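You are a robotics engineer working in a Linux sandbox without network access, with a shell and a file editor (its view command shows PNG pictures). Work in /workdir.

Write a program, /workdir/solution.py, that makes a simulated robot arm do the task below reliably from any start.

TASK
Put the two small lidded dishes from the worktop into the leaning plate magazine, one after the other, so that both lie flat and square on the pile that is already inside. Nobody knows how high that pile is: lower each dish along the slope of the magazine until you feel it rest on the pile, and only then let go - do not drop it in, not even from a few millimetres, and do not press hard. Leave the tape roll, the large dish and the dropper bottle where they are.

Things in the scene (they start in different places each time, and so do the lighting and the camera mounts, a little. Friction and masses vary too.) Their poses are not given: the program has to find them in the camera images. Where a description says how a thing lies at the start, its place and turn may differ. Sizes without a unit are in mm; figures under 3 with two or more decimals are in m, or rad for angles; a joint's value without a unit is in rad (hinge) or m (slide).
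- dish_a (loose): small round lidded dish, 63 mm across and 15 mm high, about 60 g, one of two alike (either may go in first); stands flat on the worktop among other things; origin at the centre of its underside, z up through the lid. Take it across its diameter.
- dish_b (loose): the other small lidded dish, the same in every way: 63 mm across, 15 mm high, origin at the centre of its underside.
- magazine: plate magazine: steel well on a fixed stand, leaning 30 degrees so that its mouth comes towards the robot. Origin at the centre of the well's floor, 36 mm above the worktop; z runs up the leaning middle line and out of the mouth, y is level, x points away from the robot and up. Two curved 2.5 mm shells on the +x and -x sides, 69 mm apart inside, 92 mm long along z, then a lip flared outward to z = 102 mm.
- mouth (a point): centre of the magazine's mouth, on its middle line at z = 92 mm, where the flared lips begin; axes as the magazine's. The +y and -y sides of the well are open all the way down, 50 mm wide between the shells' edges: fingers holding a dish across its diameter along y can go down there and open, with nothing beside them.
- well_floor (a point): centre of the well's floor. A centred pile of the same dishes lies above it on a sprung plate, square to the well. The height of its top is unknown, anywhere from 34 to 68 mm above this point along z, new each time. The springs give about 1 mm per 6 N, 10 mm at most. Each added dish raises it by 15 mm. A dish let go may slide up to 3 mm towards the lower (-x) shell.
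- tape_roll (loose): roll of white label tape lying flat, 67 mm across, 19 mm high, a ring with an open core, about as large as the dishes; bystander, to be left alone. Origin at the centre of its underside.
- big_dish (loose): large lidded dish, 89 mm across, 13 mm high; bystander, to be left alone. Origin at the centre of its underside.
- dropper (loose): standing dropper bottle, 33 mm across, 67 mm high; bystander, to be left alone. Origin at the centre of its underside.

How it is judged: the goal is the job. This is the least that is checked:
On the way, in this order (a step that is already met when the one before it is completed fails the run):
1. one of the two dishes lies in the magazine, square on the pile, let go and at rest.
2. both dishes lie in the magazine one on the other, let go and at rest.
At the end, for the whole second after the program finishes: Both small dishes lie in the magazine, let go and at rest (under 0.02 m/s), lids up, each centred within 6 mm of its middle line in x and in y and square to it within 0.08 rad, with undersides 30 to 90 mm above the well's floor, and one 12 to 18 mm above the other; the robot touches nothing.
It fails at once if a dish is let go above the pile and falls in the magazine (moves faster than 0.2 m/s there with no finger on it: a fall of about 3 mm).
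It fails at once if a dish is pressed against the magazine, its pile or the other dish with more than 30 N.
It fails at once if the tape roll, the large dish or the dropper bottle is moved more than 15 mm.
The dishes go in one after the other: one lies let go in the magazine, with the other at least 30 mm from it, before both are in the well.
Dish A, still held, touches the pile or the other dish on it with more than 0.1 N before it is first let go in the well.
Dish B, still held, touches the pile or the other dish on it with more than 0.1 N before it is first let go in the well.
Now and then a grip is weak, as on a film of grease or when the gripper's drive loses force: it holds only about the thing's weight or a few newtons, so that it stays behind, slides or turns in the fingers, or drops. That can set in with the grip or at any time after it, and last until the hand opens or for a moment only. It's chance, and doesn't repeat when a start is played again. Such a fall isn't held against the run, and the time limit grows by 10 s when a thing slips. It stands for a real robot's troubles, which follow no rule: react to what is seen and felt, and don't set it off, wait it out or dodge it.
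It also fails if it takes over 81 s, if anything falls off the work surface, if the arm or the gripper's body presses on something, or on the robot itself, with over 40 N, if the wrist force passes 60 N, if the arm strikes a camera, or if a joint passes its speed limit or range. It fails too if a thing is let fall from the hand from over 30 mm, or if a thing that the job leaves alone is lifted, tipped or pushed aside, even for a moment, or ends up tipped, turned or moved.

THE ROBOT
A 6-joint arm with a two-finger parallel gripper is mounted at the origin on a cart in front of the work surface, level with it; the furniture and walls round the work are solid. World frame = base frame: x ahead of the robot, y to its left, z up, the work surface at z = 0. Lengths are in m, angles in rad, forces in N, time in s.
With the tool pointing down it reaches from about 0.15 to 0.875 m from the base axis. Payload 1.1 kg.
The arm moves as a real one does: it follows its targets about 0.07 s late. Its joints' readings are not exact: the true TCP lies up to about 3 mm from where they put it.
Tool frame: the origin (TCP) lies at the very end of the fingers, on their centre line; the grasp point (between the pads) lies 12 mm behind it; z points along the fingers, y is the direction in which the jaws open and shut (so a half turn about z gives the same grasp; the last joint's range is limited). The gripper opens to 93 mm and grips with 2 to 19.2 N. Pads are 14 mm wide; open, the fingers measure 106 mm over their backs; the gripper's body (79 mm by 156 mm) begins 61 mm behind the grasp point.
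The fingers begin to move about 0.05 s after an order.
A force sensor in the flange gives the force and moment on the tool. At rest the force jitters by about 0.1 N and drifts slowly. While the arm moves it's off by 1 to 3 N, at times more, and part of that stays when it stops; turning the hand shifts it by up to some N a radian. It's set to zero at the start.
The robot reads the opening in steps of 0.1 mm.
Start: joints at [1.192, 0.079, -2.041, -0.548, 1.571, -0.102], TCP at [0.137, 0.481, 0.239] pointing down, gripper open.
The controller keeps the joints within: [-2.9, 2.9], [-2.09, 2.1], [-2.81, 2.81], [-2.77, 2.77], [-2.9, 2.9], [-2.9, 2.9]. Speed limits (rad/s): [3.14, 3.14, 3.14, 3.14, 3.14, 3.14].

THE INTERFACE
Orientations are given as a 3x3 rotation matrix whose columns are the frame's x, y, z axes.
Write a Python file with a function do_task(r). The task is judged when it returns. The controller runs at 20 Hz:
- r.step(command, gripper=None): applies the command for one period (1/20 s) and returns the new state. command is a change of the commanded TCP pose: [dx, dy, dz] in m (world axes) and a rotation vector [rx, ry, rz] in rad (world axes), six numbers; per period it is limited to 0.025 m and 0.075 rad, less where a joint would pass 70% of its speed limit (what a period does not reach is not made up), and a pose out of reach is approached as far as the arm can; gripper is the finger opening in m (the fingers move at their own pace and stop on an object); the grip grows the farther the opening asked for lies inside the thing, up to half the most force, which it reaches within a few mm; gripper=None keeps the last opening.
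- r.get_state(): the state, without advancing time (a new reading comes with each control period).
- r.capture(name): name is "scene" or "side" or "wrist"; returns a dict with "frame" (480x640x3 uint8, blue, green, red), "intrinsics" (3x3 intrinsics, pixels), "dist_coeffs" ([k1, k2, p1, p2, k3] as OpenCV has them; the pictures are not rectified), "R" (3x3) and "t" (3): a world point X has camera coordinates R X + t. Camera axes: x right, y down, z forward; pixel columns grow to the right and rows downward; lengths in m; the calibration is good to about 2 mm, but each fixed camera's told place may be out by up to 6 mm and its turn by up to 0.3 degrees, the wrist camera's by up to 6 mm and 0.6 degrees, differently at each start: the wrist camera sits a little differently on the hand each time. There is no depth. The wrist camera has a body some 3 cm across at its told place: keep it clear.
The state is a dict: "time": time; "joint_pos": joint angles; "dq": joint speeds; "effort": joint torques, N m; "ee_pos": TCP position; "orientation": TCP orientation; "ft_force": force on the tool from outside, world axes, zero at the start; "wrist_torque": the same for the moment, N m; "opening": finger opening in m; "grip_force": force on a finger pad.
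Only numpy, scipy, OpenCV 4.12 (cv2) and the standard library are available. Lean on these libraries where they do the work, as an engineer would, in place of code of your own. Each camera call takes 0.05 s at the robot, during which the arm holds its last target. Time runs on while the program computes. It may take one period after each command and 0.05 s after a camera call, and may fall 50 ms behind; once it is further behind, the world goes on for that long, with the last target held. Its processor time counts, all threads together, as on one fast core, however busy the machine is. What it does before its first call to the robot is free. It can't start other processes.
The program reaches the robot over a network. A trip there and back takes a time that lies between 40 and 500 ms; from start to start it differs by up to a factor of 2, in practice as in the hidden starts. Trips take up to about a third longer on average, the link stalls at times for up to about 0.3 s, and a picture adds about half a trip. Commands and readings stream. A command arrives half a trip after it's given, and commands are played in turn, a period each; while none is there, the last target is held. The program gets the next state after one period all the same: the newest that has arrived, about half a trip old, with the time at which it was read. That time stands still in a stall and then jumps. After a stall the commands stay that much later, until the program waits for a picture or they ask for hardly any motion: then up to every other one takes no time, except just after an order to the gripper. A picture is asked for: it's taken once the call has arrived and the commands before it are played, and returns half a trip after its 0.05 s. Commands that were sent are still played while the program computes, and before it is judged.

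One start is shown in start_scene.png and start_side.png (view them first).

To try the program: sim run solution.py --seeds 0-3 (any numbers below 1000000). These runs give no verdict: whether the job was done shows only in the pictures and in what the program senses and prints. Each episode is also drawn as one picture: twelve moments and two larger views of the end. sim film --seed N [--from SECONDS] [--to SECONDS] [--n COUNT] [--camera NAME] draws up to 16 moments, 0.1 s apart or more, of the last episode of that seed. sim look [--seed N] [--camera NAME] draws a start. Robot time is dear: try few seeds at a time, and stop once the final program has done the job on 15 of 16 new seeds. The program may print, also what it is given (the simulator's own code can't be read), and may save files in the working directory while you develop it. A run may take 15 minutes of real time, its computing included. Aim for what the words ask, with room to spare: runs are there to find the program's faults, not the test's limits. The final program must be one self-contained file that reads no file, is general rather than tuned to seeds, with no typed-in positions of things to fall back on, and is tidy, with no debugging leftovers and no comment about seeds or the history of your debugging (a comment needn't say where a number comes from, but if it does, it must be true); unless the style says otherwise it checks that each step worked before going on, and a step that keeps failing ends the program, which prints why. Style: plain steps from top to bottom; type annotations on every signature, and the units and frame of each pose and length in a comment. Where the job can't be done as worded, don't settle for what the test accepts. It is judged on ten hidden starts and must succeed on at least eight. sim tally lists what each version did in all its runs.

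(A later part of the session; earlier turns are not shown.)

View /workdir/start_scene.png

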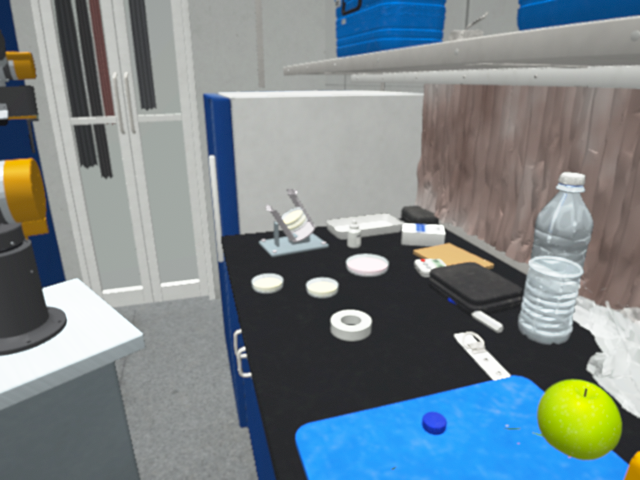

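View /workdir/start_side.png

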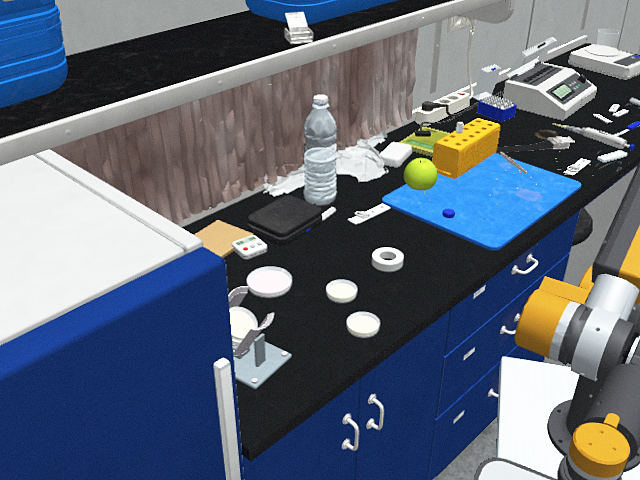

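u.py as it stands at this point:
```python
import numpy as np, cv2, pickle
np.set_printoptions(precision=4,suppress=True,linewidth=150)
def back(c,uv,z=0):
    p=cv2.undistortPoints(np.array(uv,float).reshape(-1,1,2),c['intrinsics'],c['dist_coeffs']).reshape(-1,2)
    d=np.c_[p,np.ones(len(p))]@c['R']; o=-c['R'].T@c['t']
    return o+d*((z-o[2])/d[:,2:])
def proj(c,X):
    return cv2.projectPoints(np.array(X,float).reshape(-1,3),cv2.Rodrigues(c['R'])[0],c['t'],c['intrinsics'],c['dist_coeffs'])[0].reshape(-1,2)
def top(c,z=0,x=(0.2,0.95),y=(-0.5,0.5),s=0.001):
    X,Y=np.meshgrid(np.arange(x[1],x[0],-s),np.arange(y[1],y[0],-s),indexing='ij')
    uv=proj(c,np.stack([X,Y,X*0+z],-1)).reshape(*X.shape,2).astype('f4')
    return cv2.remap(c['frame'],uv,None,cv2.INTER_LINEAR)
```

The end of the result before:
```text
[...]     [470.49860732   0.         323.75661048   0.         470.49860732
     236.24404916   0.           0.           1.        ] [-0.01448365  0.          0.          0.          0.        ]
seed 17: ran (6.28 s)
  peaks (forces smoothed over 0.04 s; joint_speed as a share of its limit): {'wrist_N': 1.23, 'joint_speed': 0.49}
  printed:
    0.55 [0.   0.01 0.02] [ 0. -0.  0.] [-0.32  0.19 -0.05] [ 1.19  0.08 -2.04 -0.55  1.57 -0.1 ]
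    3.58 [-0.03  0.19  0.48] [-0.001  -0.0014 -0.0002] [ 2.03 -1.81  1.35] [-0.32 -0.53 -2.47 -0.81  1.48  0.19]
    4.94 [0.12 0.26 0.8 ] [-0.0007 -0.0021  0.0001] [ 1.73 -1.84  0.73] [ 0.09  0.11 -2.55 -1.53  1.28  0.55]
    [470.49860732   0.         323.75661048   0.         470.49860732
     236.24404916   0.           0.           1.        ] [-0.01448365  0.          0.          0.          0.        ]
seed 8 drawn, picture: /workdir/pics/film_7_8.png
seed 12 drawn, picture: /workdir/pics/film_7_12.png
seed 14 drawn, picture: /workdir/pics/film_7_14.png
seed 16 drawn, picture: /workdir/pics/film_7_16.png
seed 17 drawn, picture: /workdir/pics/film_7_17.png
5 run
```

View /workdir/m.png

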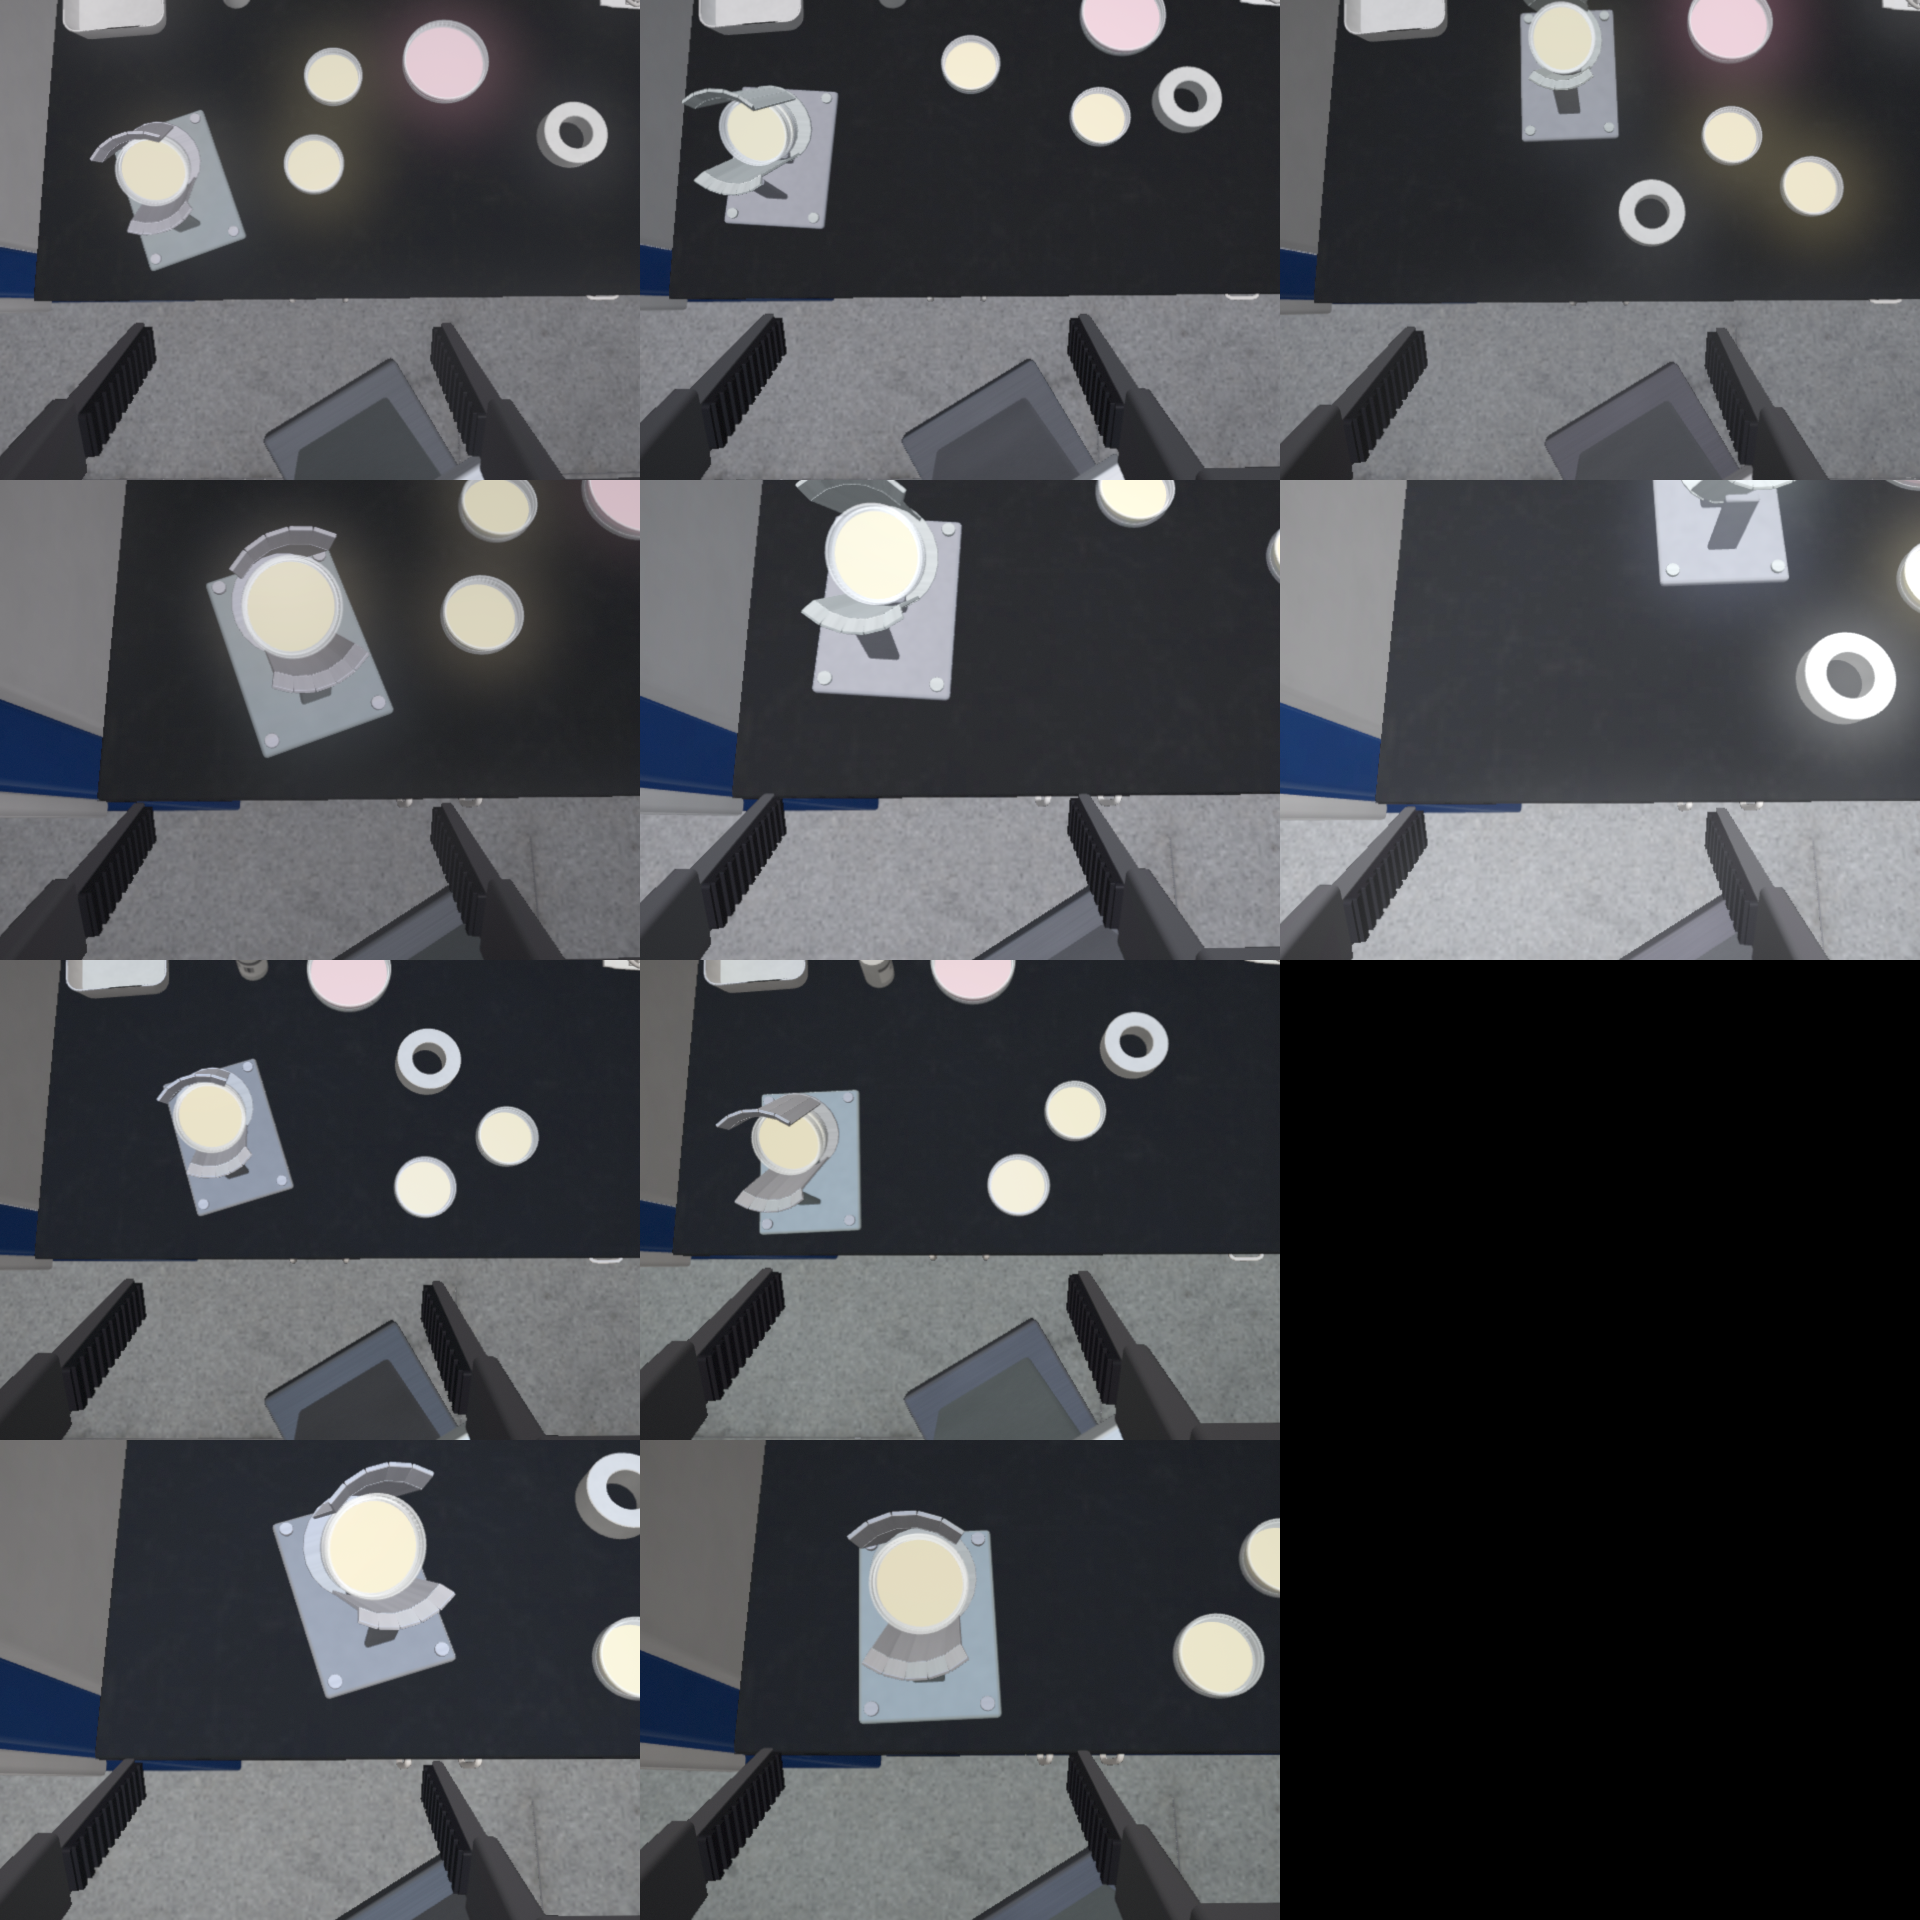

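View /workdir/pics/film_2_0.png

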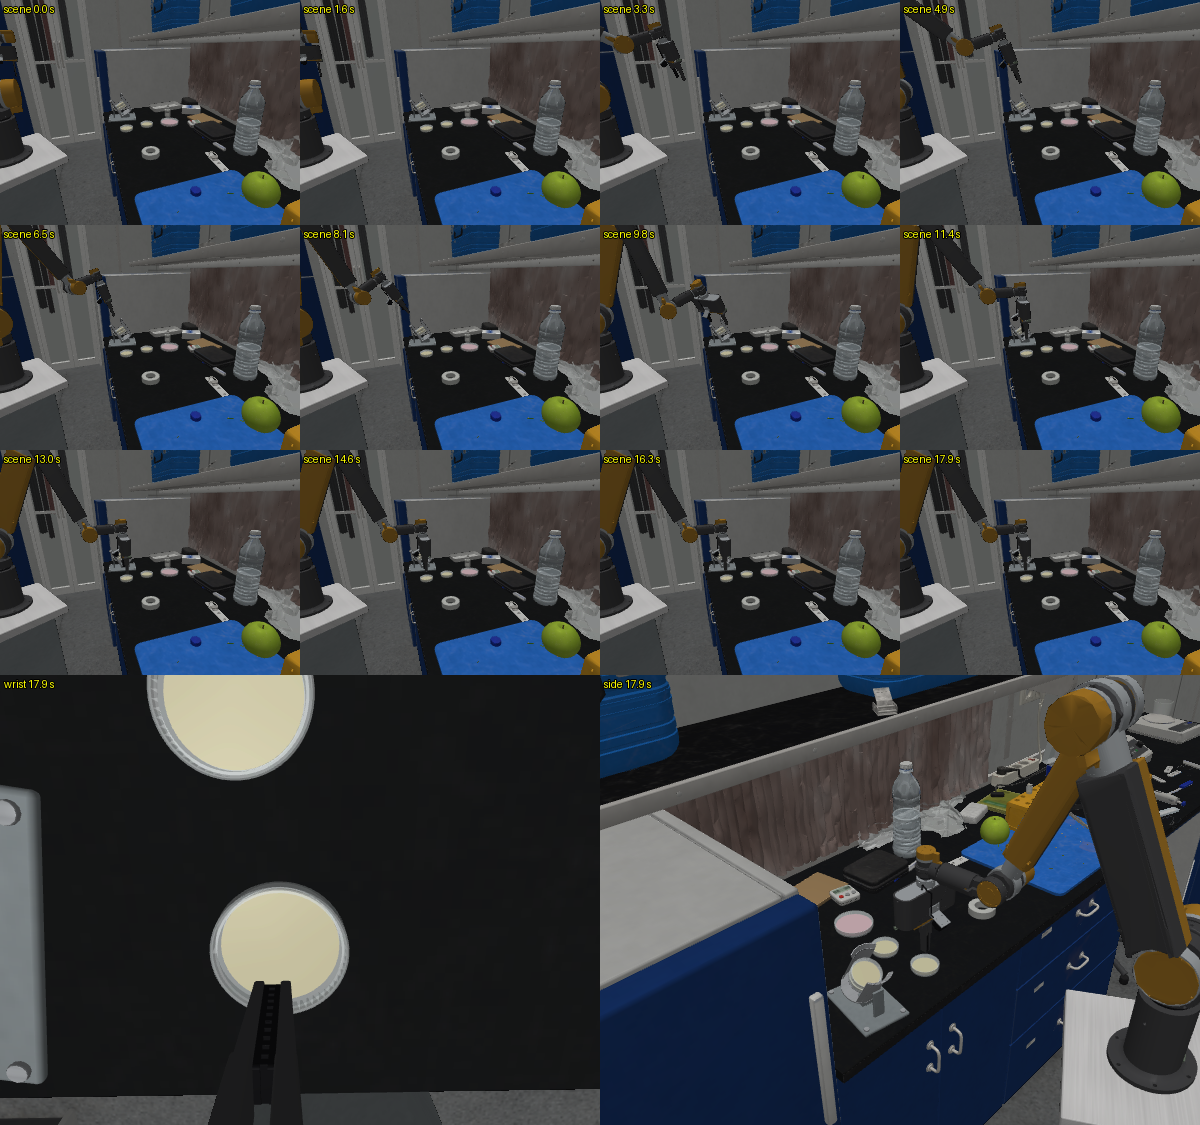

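```bash
cd /workdir; cat > k.py <<'E'
from u import *
from scipy.optimize import least_squares
from scipy.spatial.transform import Rotation as Rot
import glob
log=pickle.load(open('d/p1.pkl','rb'))[0]+pickle.load(open(glob.glob('d/s_*')[0],'rb'))[0]
S=[l[2] for l in log[::4]]
E=lambda a,q:Rot.from_euler(a,q).as_matrix()
import itertools
def rots(q,sg):
    R1=E('z',q[0]);R2=R1@E('y',q[1]);R3=R2@E('y',-q[2]);R4=R3@E('y',q[3]);R5=R4@E('z',sg[0]*(q[4]-np.pi/2));R6=R5@E('y',np.pi/2)@E('z',sg[1]*q[5]+np.pi)
    return [R1,R2,R3,R4,R5,R6]
sg=min(itertools.product((1,-1),(1,-1)),key=lambda g:sum(abs(rots(s['joint_pos'],g)[5]-s['orientation']).sum() for s in S))
def A(q):
    R=rots(q,sg);return np.c_[R[0][:,2],R[0][:,1],R[1][:,2],R[2][:,2],R[3][:,2],R[5][:,2]]
L,e=np.linalg.lstsq(np.vstack([A(s['joint_pos']) for s in S]),np.concatenate([s['ee_pos'] for s in S]))[:2]
def ori(yaw,lean): return Rot.from_euler('ZY',[yaw,-lean]).as_matrix()@np.diag([1,-1,-1.])
def ik(p,R): return least_squares(lambda q:np.r_[A(q)@L-p,Rot.from_matrix(rots(q,sg)[5]@R.T).as_rotvec()],[0,.1,-2.3,-1.2,1.5,0]).x
if __name__=='__main__':
  print(sg,L,e)
  print(ik([.323,-.063,.44],ori(-.53,.52)))
  for u,v in((.455,.15),(.455,.22),(.455,.3),(.62,.15)):
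    o=E('z',-.532)@[u,v,.036]
    for yaw in(-.8,-.5,-.1):
      R=ori(yaw,.5236);M=R@np.diag([1,-1,-1])
      print(u,v,yaw,*[ik(o+M@t,R)[2:5].round(2) for t in([-.06,0,.13],[-.04,0,.125],[0,0,.125],[0,0,.035])])
E
python3 k.py; python3 -c "
from u import *
log,p=pickle.load(open('d/p1.pkl','rb'))
o=[]
for i in (5,6):
  c=p[i];s=c['s'];f=cv2.resize(c['frame'],None,fx=6,fy=6,interpolation=2)
  for x in range(-100,101,20):
    for z in range(0,-200,-20):
      uv=proj(c,s['ee_pos']+s['orientation']@[x/1e3,0,z/1e3])[0]*6+2.5;cv2.circle(f,tuple(uv.astype(int)),3,(0,0,255) if x and z!=-100 else (0,255,0),-1)
  u,v=(proj(c,s['ee_pos']+s['orientation']@[0,0,-.08])[0]*6).astype(int);o.append(f[v-450:v+450,u-450:u+450])
cv2.imwrite('m.png',np.hstack(o))"
```

View /workdir/m.png

```text
(1, 1) [0.2402 0.0511 0.3953 0.373  0.148  0.2013] [0.]
[-0.2697 -0.7545 -2.2856 -0.4656  1.4426  0.2271]
0.455 0.15 -0.8 [-2.67 -1.85  1.2 ] [-2.64 -1.82  1.22] [-2.57 -1.72  1.24] [-2.46 -2.    1.27]
0.455 0.15 -0.5 [-2.77 -2.17  1.41] [-2.72 -2.08  1.42] [-2.64 -1.91  1.44] [-2.49 -2.14  1.45]
0.455 0.15 -0.1 [-2.81 -2.19  1.77] [-2.76 -2.1   1.75] [-2.66 -1.91  1.74] [-2.51 -2.15  1.72]
0.455 0.22 -0.8 [-2.55 -1.65  1.14] [-2.52 -1.64  1.16] [-2.46 -1.57  1.18] [-2.37 -1.84  1.21]
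0.455 0.22 -0.5 [-2.66 -1.98  1.31] [-2.62 -1.93  1.33] [-2.54 -1.8   1.35] [-2.41 -2.02  1.37]
0.455 0.22 -0.1 [-2.74 -2.16  1.64] [-2.68 -2.07  1.64] [-2.59 -1.9   1.63] [-2.44 -2.1   1.62]
0.455 0.3 -0.8 [-2.38 -1.45  1.1 ] [-2.35 -1.45  1.11] [-2.31 -1.4   1.13] [-2.24 -1.65  1.16]
0.455 0.3 -0.5 [-2.51 -1.78  1.23] [-2.48 -1.75  1.25] [-2.4  -1.65  1.27] [-2.29 -1.86  1.3 ]
0.455 0.3 -0.1 [-2.62 -2.04  1.52] [-2.57 -1.97  1.53] [-2.47 -1.82  1.53] [-2.32 -1.99  1.53]
0.62 0.15 -0.8 [-2.28 -1.67  1.27] [-2.23 -1.64  1.28] [-2.15 -1.55  1.3 ] [-2.02 -1.69  1.32]
0.62 0.15 -0.5 [-2.35 -1.83  1.48] [-2.3  -1.78  1.48] [-2.2  -1.66  1.49] [-2.05 -1.78  1.49]
0.62 0.15 -0.1 [-2.36 -1.79  1.77] [-2.31 -1.74  1.76] [-2.21 -1.63  1.75] [-2.06 -1.76  1.74]
```

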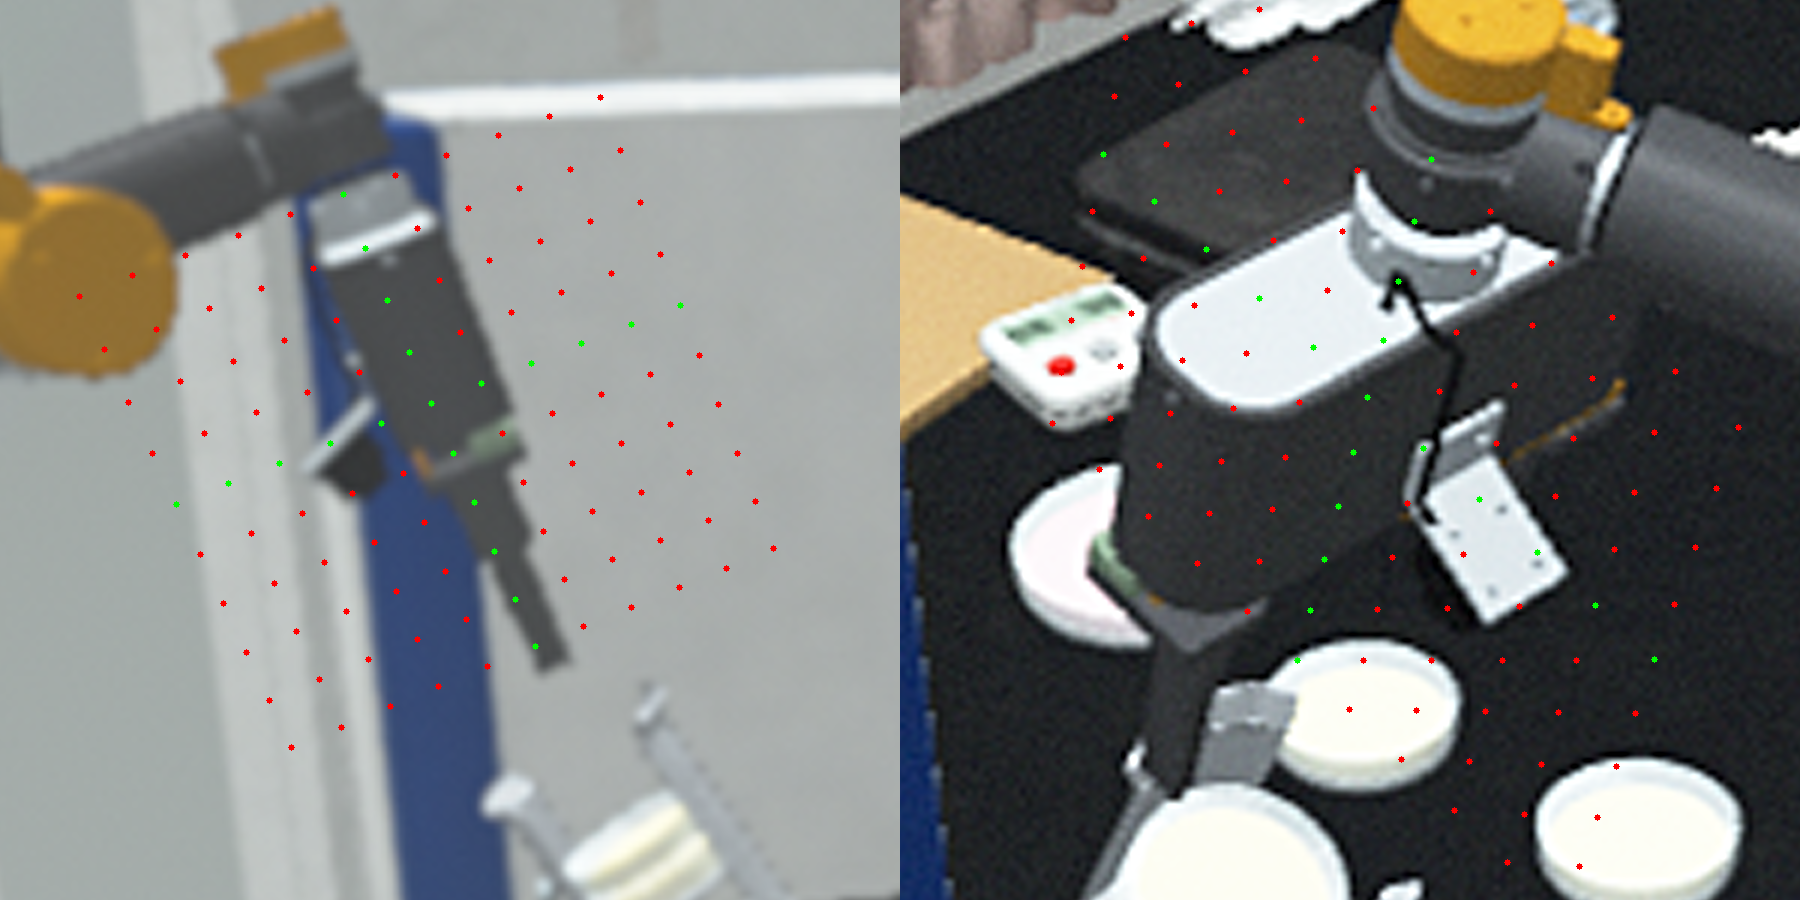

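```bash
cd /workdir; cat > v.py <<'E'
from dataclasses import dataclass
from typing import Any, Callable, Sequence

import cv2
import numpy as np
from scipy.ndimage import map_coordinates
from scipy.optimize import least_squares
from scipy.spatial.transform import Rotation

Array = np.ndarray
DISH_RADIUS = 0.0315
DISH_HEIGHT = 0.015
AGAR_RADIUS = 0.0272
AGAR_HEIGHT = 0.0066
LEAN = np.radians(30)
FLOOR_HEIGHT = 0.036
PLATE_HALF = (0.0753, 0.0523)
PLATE_CENTRE = (-0.0219, 0, -0.0317)
WIDE_OPEN = 0.093
MAP_STEP = 0.002
MAP_CORNER = np.array([0.15, -0.65])
MAP_SHAPE = (350, 450)

def pose(position=(0, 0, 0), turn=(0, 0, 0)):
    result = np.eye(4)
    result[:3, :3] = Rotation.from_rotvec(turn).as_matrix()
    result[:3, 3] = position
    return result
FLIP = pose(turn=(np.pi, 0, 0))
def upright(position, yaw, lean=0.0):
    return pose(position, (0, 0, yaw)) @ pose(turn=(0, -lean, 0))
def apply(frame, points):
    return np.asarray(points) @ frame[:3, :3].T + frame[:3, 3]
inv = np.linalg.inv

@dataclass
class View:
    image: Array
    intrinsics: Array
    distortion: Array
    camera: Array
    tool: Array
    def project(self, points):
        local = apply(inv(self.camera), points)
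        pixels, _ = cv2.projectPoints(local.reshape(-1, 3), np.zeros(3), np.zeros(3), self.intrinsics, self.distortion)
        return pixels.reshape(*local.shape[:-1], 2)
    def brightness(self):
        return cv2.GaussianBlur(self.image.astype(np.float32) @ np.full(3, 1 / 3, np.float32), (0, 0), 0.7)
    def yellowness(self):
        return cv2.GaussianBlur(self.image.astype(np.float32) @ np.float32([-2, 2, 0]), (0, 0), 1.0)

def sample(channel, pixels):
    return map_coordinates(channel, [pixels[..., 1], pixels[..., 0]], order=1, cval=np.nan)

def outline(corners, spacing):
    pieces = []
    for start, end in zip(corners[:-1], corners[1:]):
        points = np.linspace(start, end, 2 + int(np.linalg.norm(np.subtract(end, start)) / spacing))
        pieces.append(np.stack([points[:-1], points[1:]], axis=1))
    return np.concatenate(pieces)

def arc(radius, height, angles):
    return np.c_[radius * np.cos(angles), radius * np.sin(angles), np.full(len(angles), height)]

def edge_slopes(view, channel, edges, reach):
    ends = view.project(edges)
    along = ends[:, 1] - ends[:, 0]
    normals = np.c_[along[:, 1], -along[:, 0]] / np.linalg.norm(along, axis=1, keepdims=True)
    centres = ends.mean(axis=1)
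    offsets = np.arange(-reach - 1.5, reach + 1.6, 0.5)
    profile = sample(channel, centres[:, None] + offsets[:, None] * normals[:, None])
    slope = np.nan_to_num(profile[:, 4:] - profile[:, :-4])
    offsets = offsets[3:-3]
    before, here, after = slope[:, :-2], slope[:, 1:-1], slope[:, 2:]
    peaks = np.where((here >= before) & (here > after), here, 0)
    best = np.arange(len(edges)), np.argmax(peaks * np.exp(-0.5 * (offsets / reach) ** 2), axis=1)
    found = peaks[best] > 10
    shift = offsets[best[1]] + 0.25 * (after - before)[best] / np.maximum((2 * here - before - after)[best], 1e-6)
    return centres + shift[:, None] * normals, normals, found

DBG = {}
def fit_pose(view, parts, guess, spread, reaches):
    middles = np.concatenate([edges.mean(axis=1) for _, edges in parts])
    def placed(change):
        return guess @ pose(*(change * spread).reshape(2, 3))
    def misfit(change):
        return np.sum((view.project(apply(placed(change), middles)) - targets) * normals, axis=1)[found]
    change = np.zeros(6)
    for reach in reaches:
        matches = [edge_slopes(view, channel, apply(placed(change), edges), reach) for channel, edges in parts]
        targets, normals, found = map(np.concatenate, zip(*matches))
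        change = least_squares(lambda c: np.r_[misfit(c), c], change, loss="soft_l1" if reach > 3 else "cauchy", f_scale=reach / 4, max_nfev=8).x
    DBG.update(t=targets, f=found, m=misfit(change), c=change * spread, p=view.project(apply(placed(change), middles)))
    return placed(change), np.sum(np.abs(misfit(change)) < 1) / len(middles)

def finger_edges():
    lines = [[(8.05, 6.5, -42), (8.05, 5.9, -4)], [(8.05, 5.4, -1.1), (8.05, 3.6, -1.1)], [(6.1, 2.6, 0), (6.1, 1.0, 0)],
             [(5, 0.65, 0), (-5, 0.65, 0)], [(-6.1, 0.4, -3), (-6.1, 0.4, -40)]]
    right = np.concatenate([outline(l, s) for l, s in zip(lines, (2, .3, .3, 1, 2))]) / 1000 + (0, WIDE_OPEN / 2, 0)
    return np.concatenate([right[:, ::-1], right * (1, -1, 1)])

def fit_fingers(view):
    edges = finger_edges()
    light = view.brightness()
    ends = view.project(apply(view.tool, edges))
    along = ends[:, 1] - ends[:, 0]
    normals = np.c_[along[:, 1], -along[:, 0]] / np.linalg.norm(along, axis=1, keepdims=True)
    return fit_pose(view, [(light, edges)], view.tool, [.005] * 3 + [.004] * 3, (35, 20, 10, 5, 3, 2))

def magazine_edges():
    corners = np.array([(1, 1, 0), (-1, 1, 0), (-1, -1, 0), (1, -1, 0), (1, 1, 0)]) * (*PLATE_HALF, 0) + PLATE_CENTRE
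    plate = outline(apply(pose(turn=(0, LEAN, 0)), corners), 0.005)
    lip = outline(arc(0.043, 0.101, np.radians(np.linspace(-42, 42, 6))), 0.002)
    return np.concatenate([plate, lip])

def top_view(view, channel, height):
    coarse = (np.moveaxis(np.indices(np.divide(MAP_SHAPE, 5).astype(int)), 0, -1) * 5 + 2) * MAP_STEP + MAP_CORNER
    pixels = view.project(np.dstack([coarse, np.full(coarse.shape[:2], height)]))
    return cv2.remap(channel, cv2.resize(pixels.astype(np.float32), MAP_SHAPE[::-1]), None, cv2.INTER_LINEAR, borderValue=255)

def occupied(view):
    light = view.brightness()
    dark = np.percentile(light[::4, ::4], 25)
    return (top_view(view, light, AGAR_HEIGHT) > 1.5 * dark + 40).astype(np.float32)

def find_magazine(view, taken):
    x, y = (np.indices((111, 111)) - 55) * MAP_STEP
    best = (-1,)
    for yaw in np.radians(np.arange(-75, 35, 3)):
        outside = np.maximum(np.abs(x * np.cos(yaw) + y * np.sin(yaw)) - PLATE_HALF[0], np.abs(y * np.cos(yaw) - x * np.sin(yaw)) - PLATE_HALF[1])
        inner, outer = (outside < 0) & (outside > -0.012), (outside > 0) & (outside < 0.012)
        _, score, _, cell = cv2.minMaxLoc(cv2.filter2D(taken, -1, inner / inner.sum() - outer / outer.sum()))
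        best = max(best, (score, yaw, cell))
    score, yaw, cell = best
    return upright((*(MAP_CORNER + MAP_STEP * np.array(cell[::-1])), FLOOR_HEIGHT), yaw) @ upright((-PLATE_CENTRE[0], 0, 0), 0, LEAN), score
E
cat > t1.py <<'E'
from v import *
import glob,pickle,time
np.set_printoptions(precision=2,suppress=True,linewidth=170)
def mk(c,fix=np.eye(4)):
    C=np.eye(4);C[:3,:3]=c['R'];C[:3,3]=c['t'];T=np.eye(4);T[:3,:3]=c['s']['orientation'];T[:3,3]=c['s']['ee_pos']
    return View(c['frame'],c['intrinsics'],c['dist_coeffs'],inv(C)@fix,T)
def draw(im):
    for p,t,f in zip(DBG['p'],DBG['t'],DBG['f']):
        cv2.circle(im,tuple(np.round(p).astype(int)),1,(0,255,0) if f else (0,0,255),-1)
def full():
    m=np.full(len(DBG['f']),np.nan);m[DBG['f']]=DBG['m'];return m
if __name__=='__main__':
  out=[];FM=[];MM=[]
  for g in sorted(glob.glob('d/s_*')):
    p=pickle.load(open(g,'rb'))[1];ims=[c['frame'].copy() for c in p]
    print(g)
    for i in (0,2,1):
        v=mk(p[i]);t=time.time();S,q=fit_fingers(v);print(' fing',DBG['c']*1e3,q,time.time()-t);draw(ims[i])
    FM.append(full())
    fix=inv(v.camera)@v.tool@inv(S)@v.camera
    v=mk(p[1],fix);t=time.time();M,s=find_magazine(v,occupied(v));print(' coarse',s,time.time()-t)
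    for i in (1,2):
        v=mk(p[i],fix);t=time.time();M,q=fit_pose(v,[(v.brightness(),magazine_edges())],M,[.005]*3+[.02,.004,.03],(8,5,3,2));print(' mag',M[:3,3]*1e3,apply(M,[0,0,.092])*1e3,np.degrees(Rotation.from_matrix(M[:3,:3]).as_euler('ZXY')),q,time.time()-t);draw(ims[i]);MM.append(full())
    out.append(np.vstack(ims[1:]))
  out.append(out[0]*0);cv2.imwrite('m.png',np.vstack([np.hstack(out[:3]),np.hstack(out[3:])]))
  print(np.nanmedian(FM,0).reshape(2,-1));print(np.nanmedian(MM,0))
E
python3 t1.py
```

View /workdir/m.png

```text
d/s_1799188529943.pkl
 fing [ -2.04   1.91   0.09  41.92 108.07  25.05] 0.5476190476190477 0.04888725280761719
 fing [ -2.73   1.5   -0.15  19.34 -53.5   10.18] 0.626984126984127 0.0386197566986084
 fing [ -2.73   1.56  -0.26  18.45 -55.58   8.65] 0.7063492063492064 0.03650093078613281
 coarse 0.7750594019889832 0.20326447486877441
 mag [584.31 -46.21  45.2 ] [535.62 -34.72 122.4 ] [-10.37  -1.89 -32.9 ] 0.6690647482014388 0.028562068939208984
 mag [579.11 -39.78  45.97] [530.77 -27.86 123.33] [-10.57  -2.11 -32.71] 0.8705035971223022 0.025699853897094727
d/s_1799188530076.pkl
 fing [ -0.13  -0.59  -2.92   0.55  20.46 -46.99] 0.5476190476190477 0.03890252113342285
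 fing [  1.75  -0.38  -2.76  18.75 -57.37   9.63] 0.5555555555555556 0.036205291748046875
 fing [  2.    -0.35  -2.86  17.67 -51.9    7.61] 0.7698412698412699 0.035262107849121094
 coarse 0.69047611951828 0.20019245147705078
 mag [624.34 -39.05  46.8 ] [582.93 -10.33 123.77] [-33.94  -0.53 -33.21] 0.7769784172661871 0.0262298583984375
 mag [624.91 -45.88  41.26] [573.43 -32.32 116.29] [-33.33  12.74 -33.27] 0.4244604316546763 0.027759075164794922
d/s_1799188530137.pkl
 fing [ -2.77  -0.59  -1.94  30.4  102.69  20.2 ] 0.5317460317460317 0.03674030303955078
 fing [ -3.31  -0.88  -2.32  15.15 -57.8   10.94] 0.6349206349206349 0.03739452362060547
 fing [ -3.26  -0.77  -2.39  14.92 -58.25  10.61] 0.7142857142857143 0.03477644920349121
 coarse 0.7410508990287781 0.19694066047668457
 mag [ 636.23 -220.66   52.07] [ 595.91 -198.42  131.72] [-27.8   -0.63 -30.03] 0.5971223021582733 0.026937007904052734
 mag [ 631.45 -214.61   52.26] [ 592.89 -189.02  131.77] [-29.07  -2.61 -30.1 ] 0.43884892086330934 0.021679162979125977
d/s_1799188530182.pkl
 fing [ -3.1   -2.02  -0.04   1.86  42.15 -27.63] 0.5158730158730159 0.04058218002319336
 fing [ -1.7   -1.8   -0.15  15.29 -56.69  15.03] 0.6825396825396826 0.03779864311218262
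 fing [ -1.77  -1.89  -0.06  14.19 -55.93  13.08] 0.753968253968254 0.03726482391357422
 coarse 0.8496144413948059 0.1914525032043457
 mag [ 568.37 -101.58   44.11] [521.29 -91.79 122.54] [-12.72   0.6  -31.5 ] 0.697841726618705 0.028417587280273438
 mag [562.47 -92.55  49.44] [514.58 -78.14 126.66] [-13.24  -2.27 -32.87] 0.7769784172661871 0.027045249938964844
d/s_1799188535217.pkl
 fing [  1.45  -1.01  -2.65  -1.61  16.8  -35.97] 0.5555555555555556 0.03973555564880371
 fing [  3.87  -1.03  -2.62   2.56 -41.98  -0.79] 0.5238095238095238 0.039868831634521484
 fing [  3.48  -0.73  -2.72  13.58 -48.9   15.31] 0.7380952380952381 0.03829455375671387
 coarse 0.8184112906455994 0.19535136222839355
 mag [566.1  -36.83  42.59] [522.51 -12.09 119.74] [-27.42  -1.4  -32.98] 0.8633093525179856 0.026265621185302734
 mag [561.93 -30.02  44.94] [518.29  -5.36 122.09] [-27.44  -1.32 -32.99] 0.8992805755395683 0.02464127540588379
[[ 0.39  0.31  0.25  0.1  -0.04 -0.14 -0.13 -0.2  -0.3  -0.39 -0.6  -0.74 -0.93 -0.97 -1.08 -1.06 -1.16 -1.17 -1.31 -1.46  0.02  0.01  0.02  0.03  0.05  0.05  0.18
   0.11  0.1   0.09  0.1   0.1   0.12 -0.42 -0.36 -0.11  0.03  0.15 -0.43 -0.41 -0.15 -0.11 -0.03 -0.46  0.21 -0.84 -0.22 -1.02 -1.49 -1.43 -2.05 -1.37   nan -1.71
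    nan -2.1    nan   nan   nan   nan  1.54 -0.29   nan]
 [ 0.03  0.1  -0.09 -0.07 -0.08 -0.11  0.   -0.13 -0.15 -0.07 -0.09 -0.1  -0.05 -0.05 -0.25 -0.39 -0.16  0.03 -0.27 -0.12  0.01 -0.06 -0.07 -0.06 -0.05 -0.03  0.01
   0.09  0.09  0.08  0.09  0.08  0.06  0.38  0.09  0.11  0.3  -0.15 -0.08  0.01 -0.45 -0.43 -0.29 -0.4   0.1  -0.94  0.59 -1.21 -1.12 -1.44 -1.75 -0.51 -2.06 -0.01
  -2.09 -0.48 -2.1  -1.48 -2.09   nan -1.53   nan -1.34]]
[-0.08  0.05  0.09 -0.    0.19 -0.03  0.02  0.01 -0.02 -0.03 -0.07 -0.03  0.04 -0.04 -0.02 -0.05 -0.04 -0.05 -0.01 -0.06 -0.02 -0.09 -0.11 -0.17 -0.24 -0.13 -0.1  -0.16
 -0.14 -0.14 -0.38 -0.18  0.1   0.14  0.03  0.07  0.1   0.14  0.    0.1   0.05  0.01  0.12  0.04  0.    0.05  0.09 -0.01  0.05  0.12  0.01 -0.38 -0.4  -0.14 -0.22 -0.1
 -0.1  -0.14 -0.15 -0.1  -0.03 -0.14  0.01 -0.07 -0.03 -0.01 -0.07 -0.02 -0.08 -0.1  -0.06 -0.05 -0.02 -0.03 -0.07  0.01  0.05  0.04  0.07 -0.03  0.08  0.05 -0.33 -0.
  0.14 -0.12  0.04  0.26  0.12  0.06  0.09  0.12  1.59 -0.11  0.19  0.79  1.77  0.27  0.44  1.06  0.56  0.3   0.11  0.07  0.05  0.04  0.04  0.05  0.02  0.05 -0.08 -0.01
  0.01  0.05  0.06  0.02  0.22 -0.07 -0.04  0.01 -0.06  0.12 -0.    0.   -0.08 -0.16  0.05  0.03  0.02  0.06  0.09 -0.01 -0.13  0.14  0.05  0.07  0.03 -0.01  0.21]
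/workdir/t1.py:26: RuntimeWarning: All-NaN slice encountered
  print(np.nanmedian(FM,0).reshape(2,-1));print(np.nanmedian(MM,0))
```

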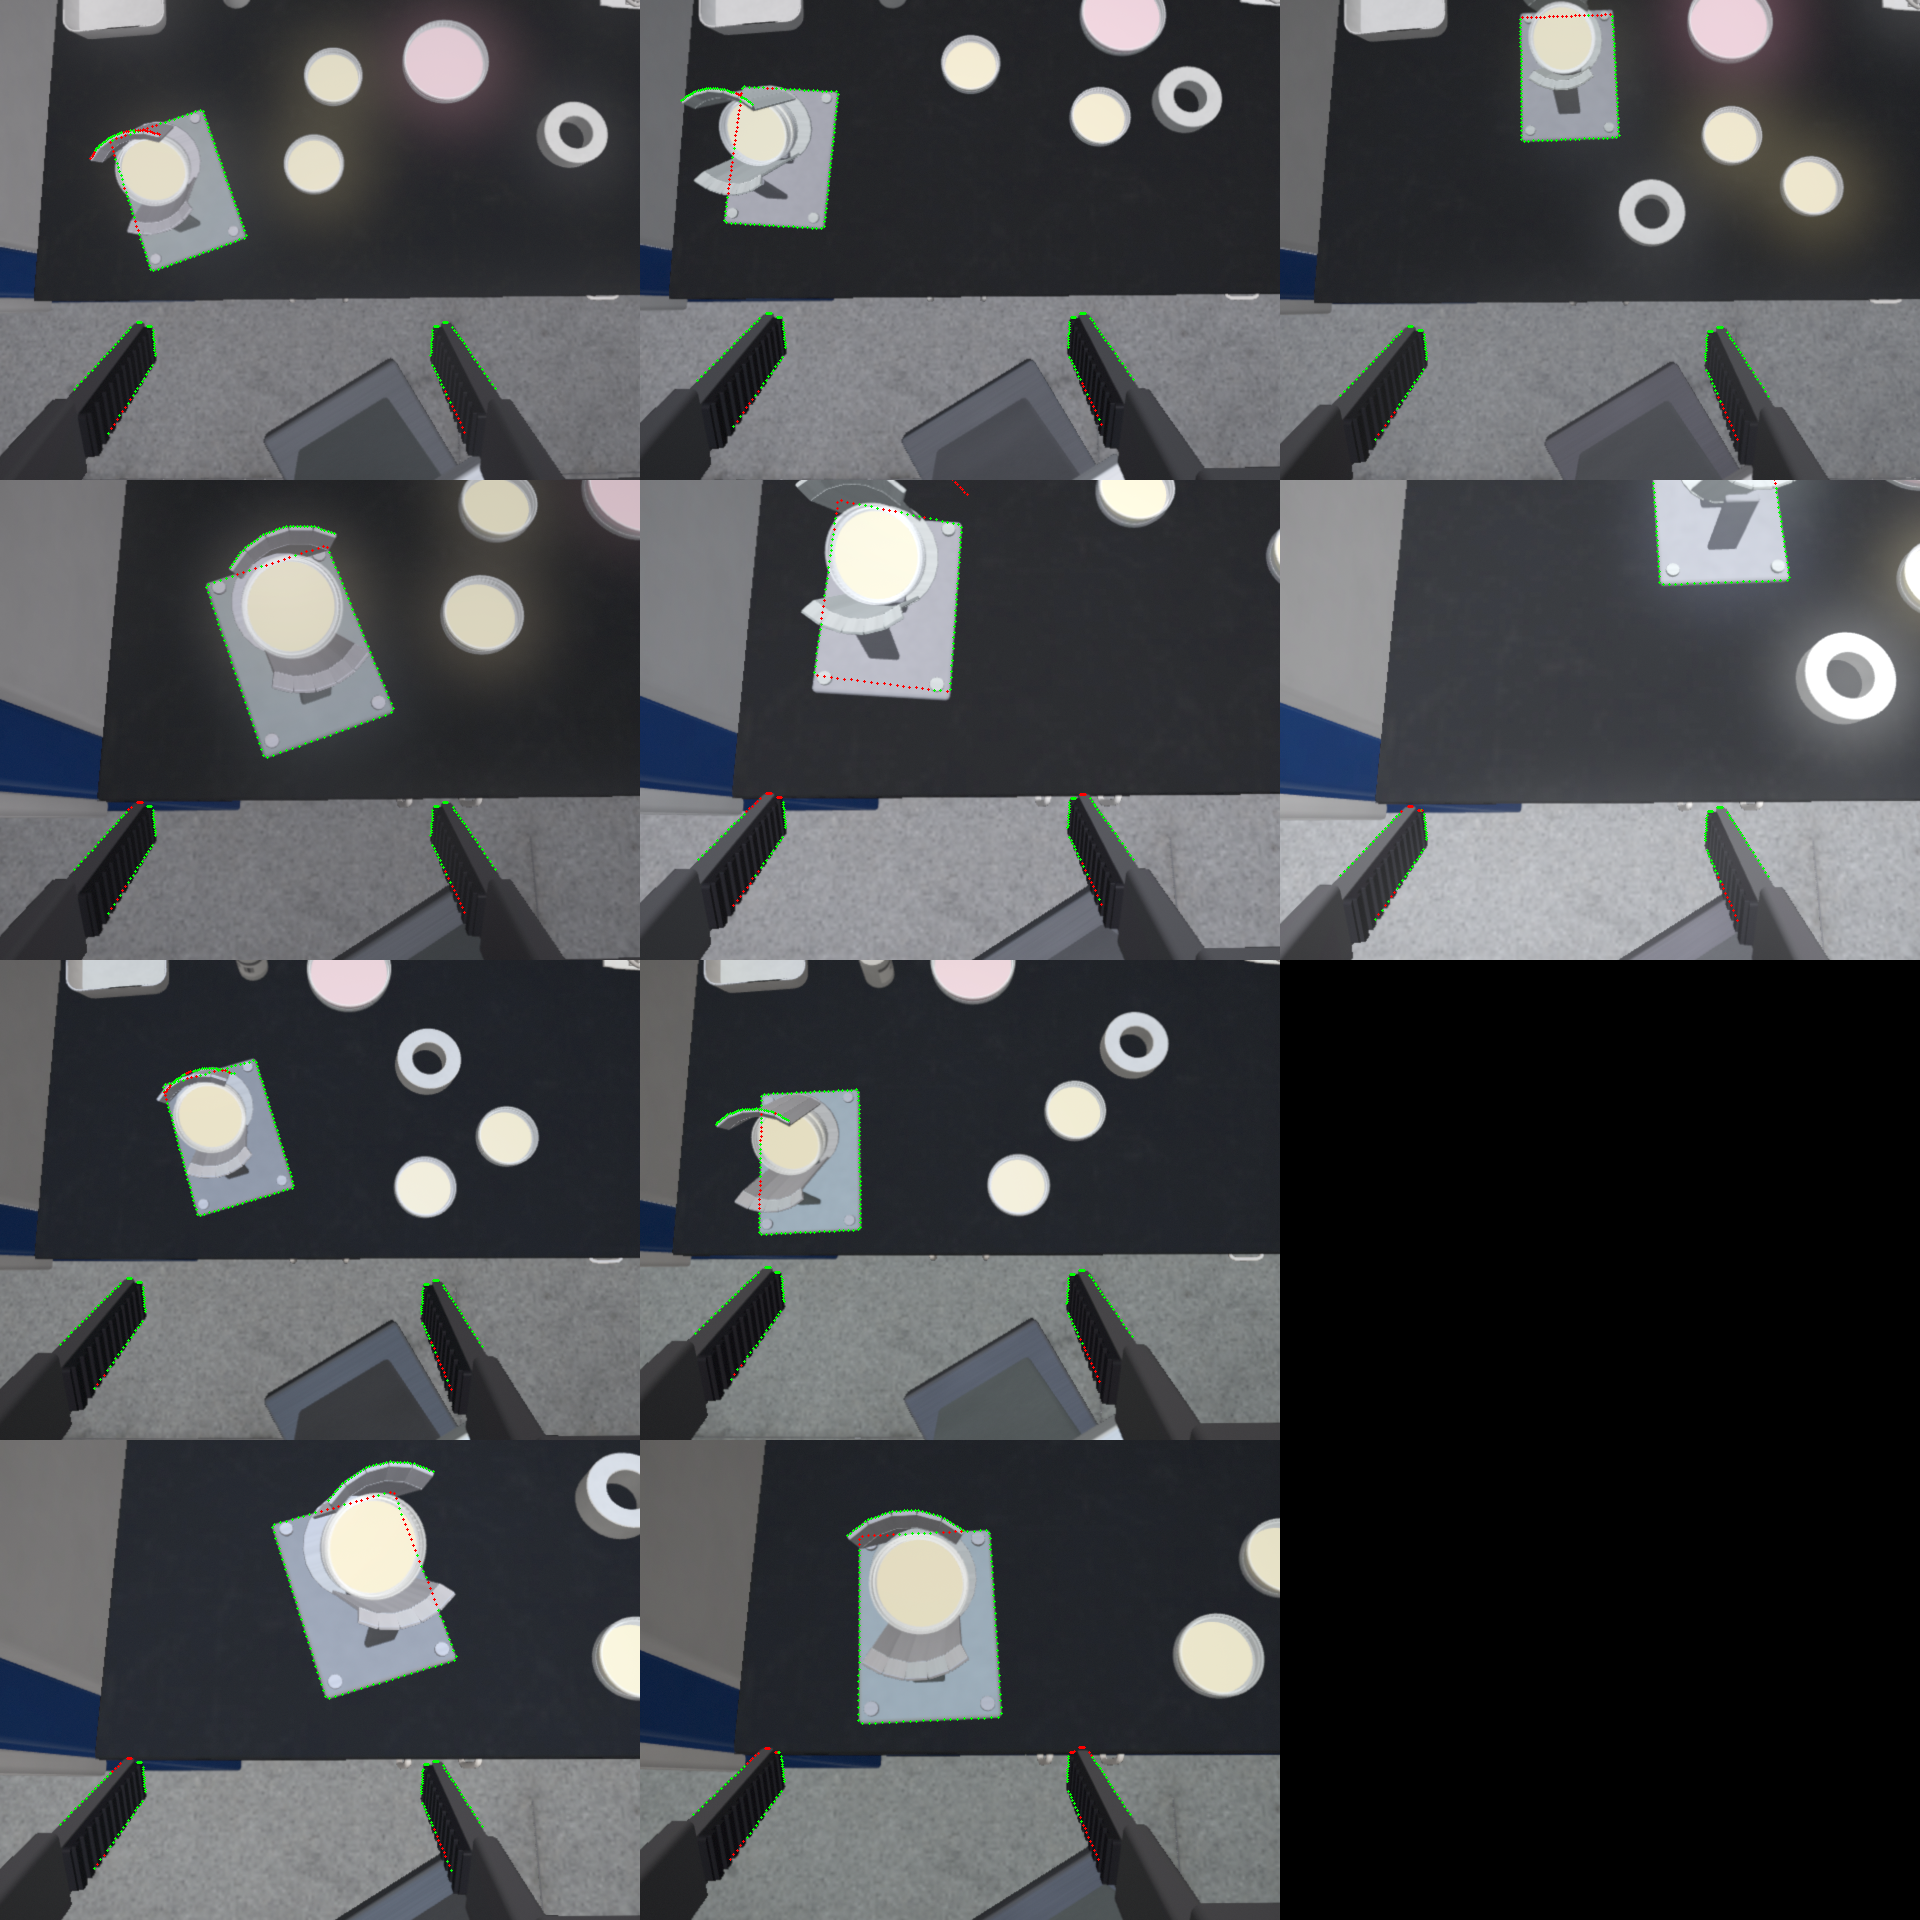

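```bash
cd /workdir; python3 - <<'E'
s=open('v.py').read()
s=s.replace('''        change = least_squares(lambda c: np.r_[misfit(c), c], change, loss="soft_l1" if reach > 3 else "cauchy", f_scale=reach / 4, max_nfev=8).x
''','''        for _ in range(3):
            weights = 1 / np.hypot(1, 3 * misfit(change) / reach)
            change = least_squares(lambda c: np.r_[weights * misfit(c) * 3 / reach, c], change, method="lm", ftol=1e-3).x
''')
s=s.replace('''[(5, 0.65, 0), (-5, 0.65, 0)], [(-6.1, 0.4, -3), (-6.1, 0.4, -40)]]''','[(5, 0.65, 0), (-5, 0.65, 0)]]\n    lines = LINES or lines').replace('DBG = {}','DBG = {}\nLINES=[]')
open('v.py','w').write(s)
E
cat > t2.py <<'E'
from t1 import *
D=[pickle.load(open(g,'rb'))[1] for g in sorted(glob.glob('d/s_*'))]
def lines(f): return [[(8.05+f[0],6.5+f[1],-42),(8.05+f[2],5.9+f[3],-4)],[(8.05,5.4,-1.1),(8.05,3.6,-1.1)],[(6.1+f[4],2.6,0),(6.1+f[4],1,0)],[(5,.65+f[5],0),(-5,.65+f[5],0)]]
def fe(f): LINES[:]=lines(f);return finger_edges()
f=np.zeros(6);ME=magazine_edges()
st=[]
for p in D:
    v=mk(p[1]);S,q=fit_pose(v,[(v.brightness(),fe(f))],v.tool,[.005]*3+[.0002]*3,(35,20,10,5,3));c=DBG['c']
    fix=inv(v.camera)@v.tool@inv(S)@v.camera;v=mk(p[1],fix);M,_=find_magazine(v,occupied(v));st.append(np.r_[c,M[:3,3],np.arctan2(M[1,0],M[0,0])])
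x=np.r_[f,np.ravel(st)]
def scenes(x):
    E=fe(x[:6])
    for p,s in zip(D,x[6:].reshape(-1,10)):
        v=mk(p[1]);fix=inv(v.camera)@v.tool@inv(v.tool@pose(s[:3],s[3:6]))@v.camera
        v=mk(p[1],fix);yield v,apply(v.tool,E)
        for i in(1,2):yield mk(p[i],fix),apply(upright(s[6:9],s[9],LEAN),ME)
for reach in(8,5,3,2,2):
    mt=[edge_slopes(v,v.brightness(),e,reach) for v,e in scenes(x)]
    def mis(x):return [np.sum((v.project(e.mean(1))-t)*n,1)*ok for (v,e),(t,n,ok) in zip(scenes(x),mt)]
    w=1/np.hypot(1,3*np.concatenate(mis(x))/reach)
    def res(x):
        s=x[6:].reshape(-1,10);return np.r_[w*np.concatenate(mis(x))*2,x[:6]/[3,3,.3,.5,.3,.3],s[:,:3].ravel()/.003,s[:,3:6].ravel()/.005,(s[:,8]-.036)/.001]
    x=least_squares(res,x,method='lm',ftol=1e-4).x
print(np.array(lines(x[:6])));print(x[6:].reshape(-1,10)*1e3);m=mis(x);print(np.median(m[::3],0).reshape(2,-1),[np.median(abs(k[k!=0])).round(2) for k in m])
for p in D:
    print(fit_fingers(mk(p[1]))[1],DBG['c']*1e3)
E
python3 t2.py
```

```text
[[[  5.67   9.89 -42.  ]
  [  6.97   6.82  -4.  ]]

 [[  8.05   5.4   -1.1 ]
  [  8.05   3.6   -1.1 ]]

 [[  6.     2.6    0.  ]
  [  6.     1.     0.  ]]

 [[  5.     0.35   0.  ]
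  [ -5.     0.35   0.  ]]]
[[  -2.      1.39   -1.14    1.38    3.21   -0.64  572.67  -32.73   36.22 -182.81]
 [   2.74   -0.53   -3.86   -0.99    2.19   -0.6   614.27  -25.59   37.37 -591.84]
 [  -2.46   -1.02   -3.37   -6.71    1.68   -1.22  624.55 -205.78   35.77 -491.67]
 [  -0.96   -2.14   -1.13   -8.45    2.04    1.7   556.97  -85.03   36.77 -227.92]
 [   4.29   -0.98   -3.8    -8.17    2.72    3.87  556.99  -22.96   36.28 -476.75]]
[[ 0.    0.    0.11  0.15  0.01  0.1  -0.15 -0.05 -0.07  0.   -0.01  0.01 -0.06 -0.08 -0.05 -0.34 -0.29 -0.17 -0.19 -0.12  0.11  0.01  0.02  0.03  0.05  0.06  0.06
   0.13  0.13  0.12  0.11  0.11  0.12 -0.43 -0.32 -0.12 -0.    0.19 -0.27 -0.25 -0.14 -0.08  0.07 -0.07]
 [ 0.    0.   -0.21  0.02 -0.03 -0.11 -0.04  0.    0.06  0.16 -0.02  0.08  0.06  0.13  0.32  0.27  0.17  0.02  0.25  0.2   0.44  0.05 -0.28 -0.34 -0.34 -0.34 -0.34
  -0.05 -0.06 -0.08 -0.11 -0.14 -0.01  0.12 -0.09 -0.01  0.21 -0.06  0.04  0.21  0.04  0.02  0.17  0.34]] [np.float64(0.14), np.float64(0.13), np.float64(0.15), np.float64(0.09), np.float64(0.25), np.float64(0.23), np.float64(0.14), np.float64(0.15), np.float64(0.07), np.float64(0.19), np.float64(0.15), np.float64(0.13), np.float64(0.21), np.float64(0.16), np.float64(0.19)]
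0.9545454545454546 [-2.02  1.4  -1.14  2.19  3.05  0.22]
0.9545454545454546 [ 2.66 -0.54 -3.77  0.3  -1.05 -0.25]
0.9545454545454546 [-2.5  -1.   -3.33 -4.02  1.12  0.92]
0.9545454545454546 [-1.   -2.13 -1.06 -5.74  1.42  3.42]
0.9545454545454546 [ 4.23 -0.96 -3.73 -5.68  1.13  5.83]
```

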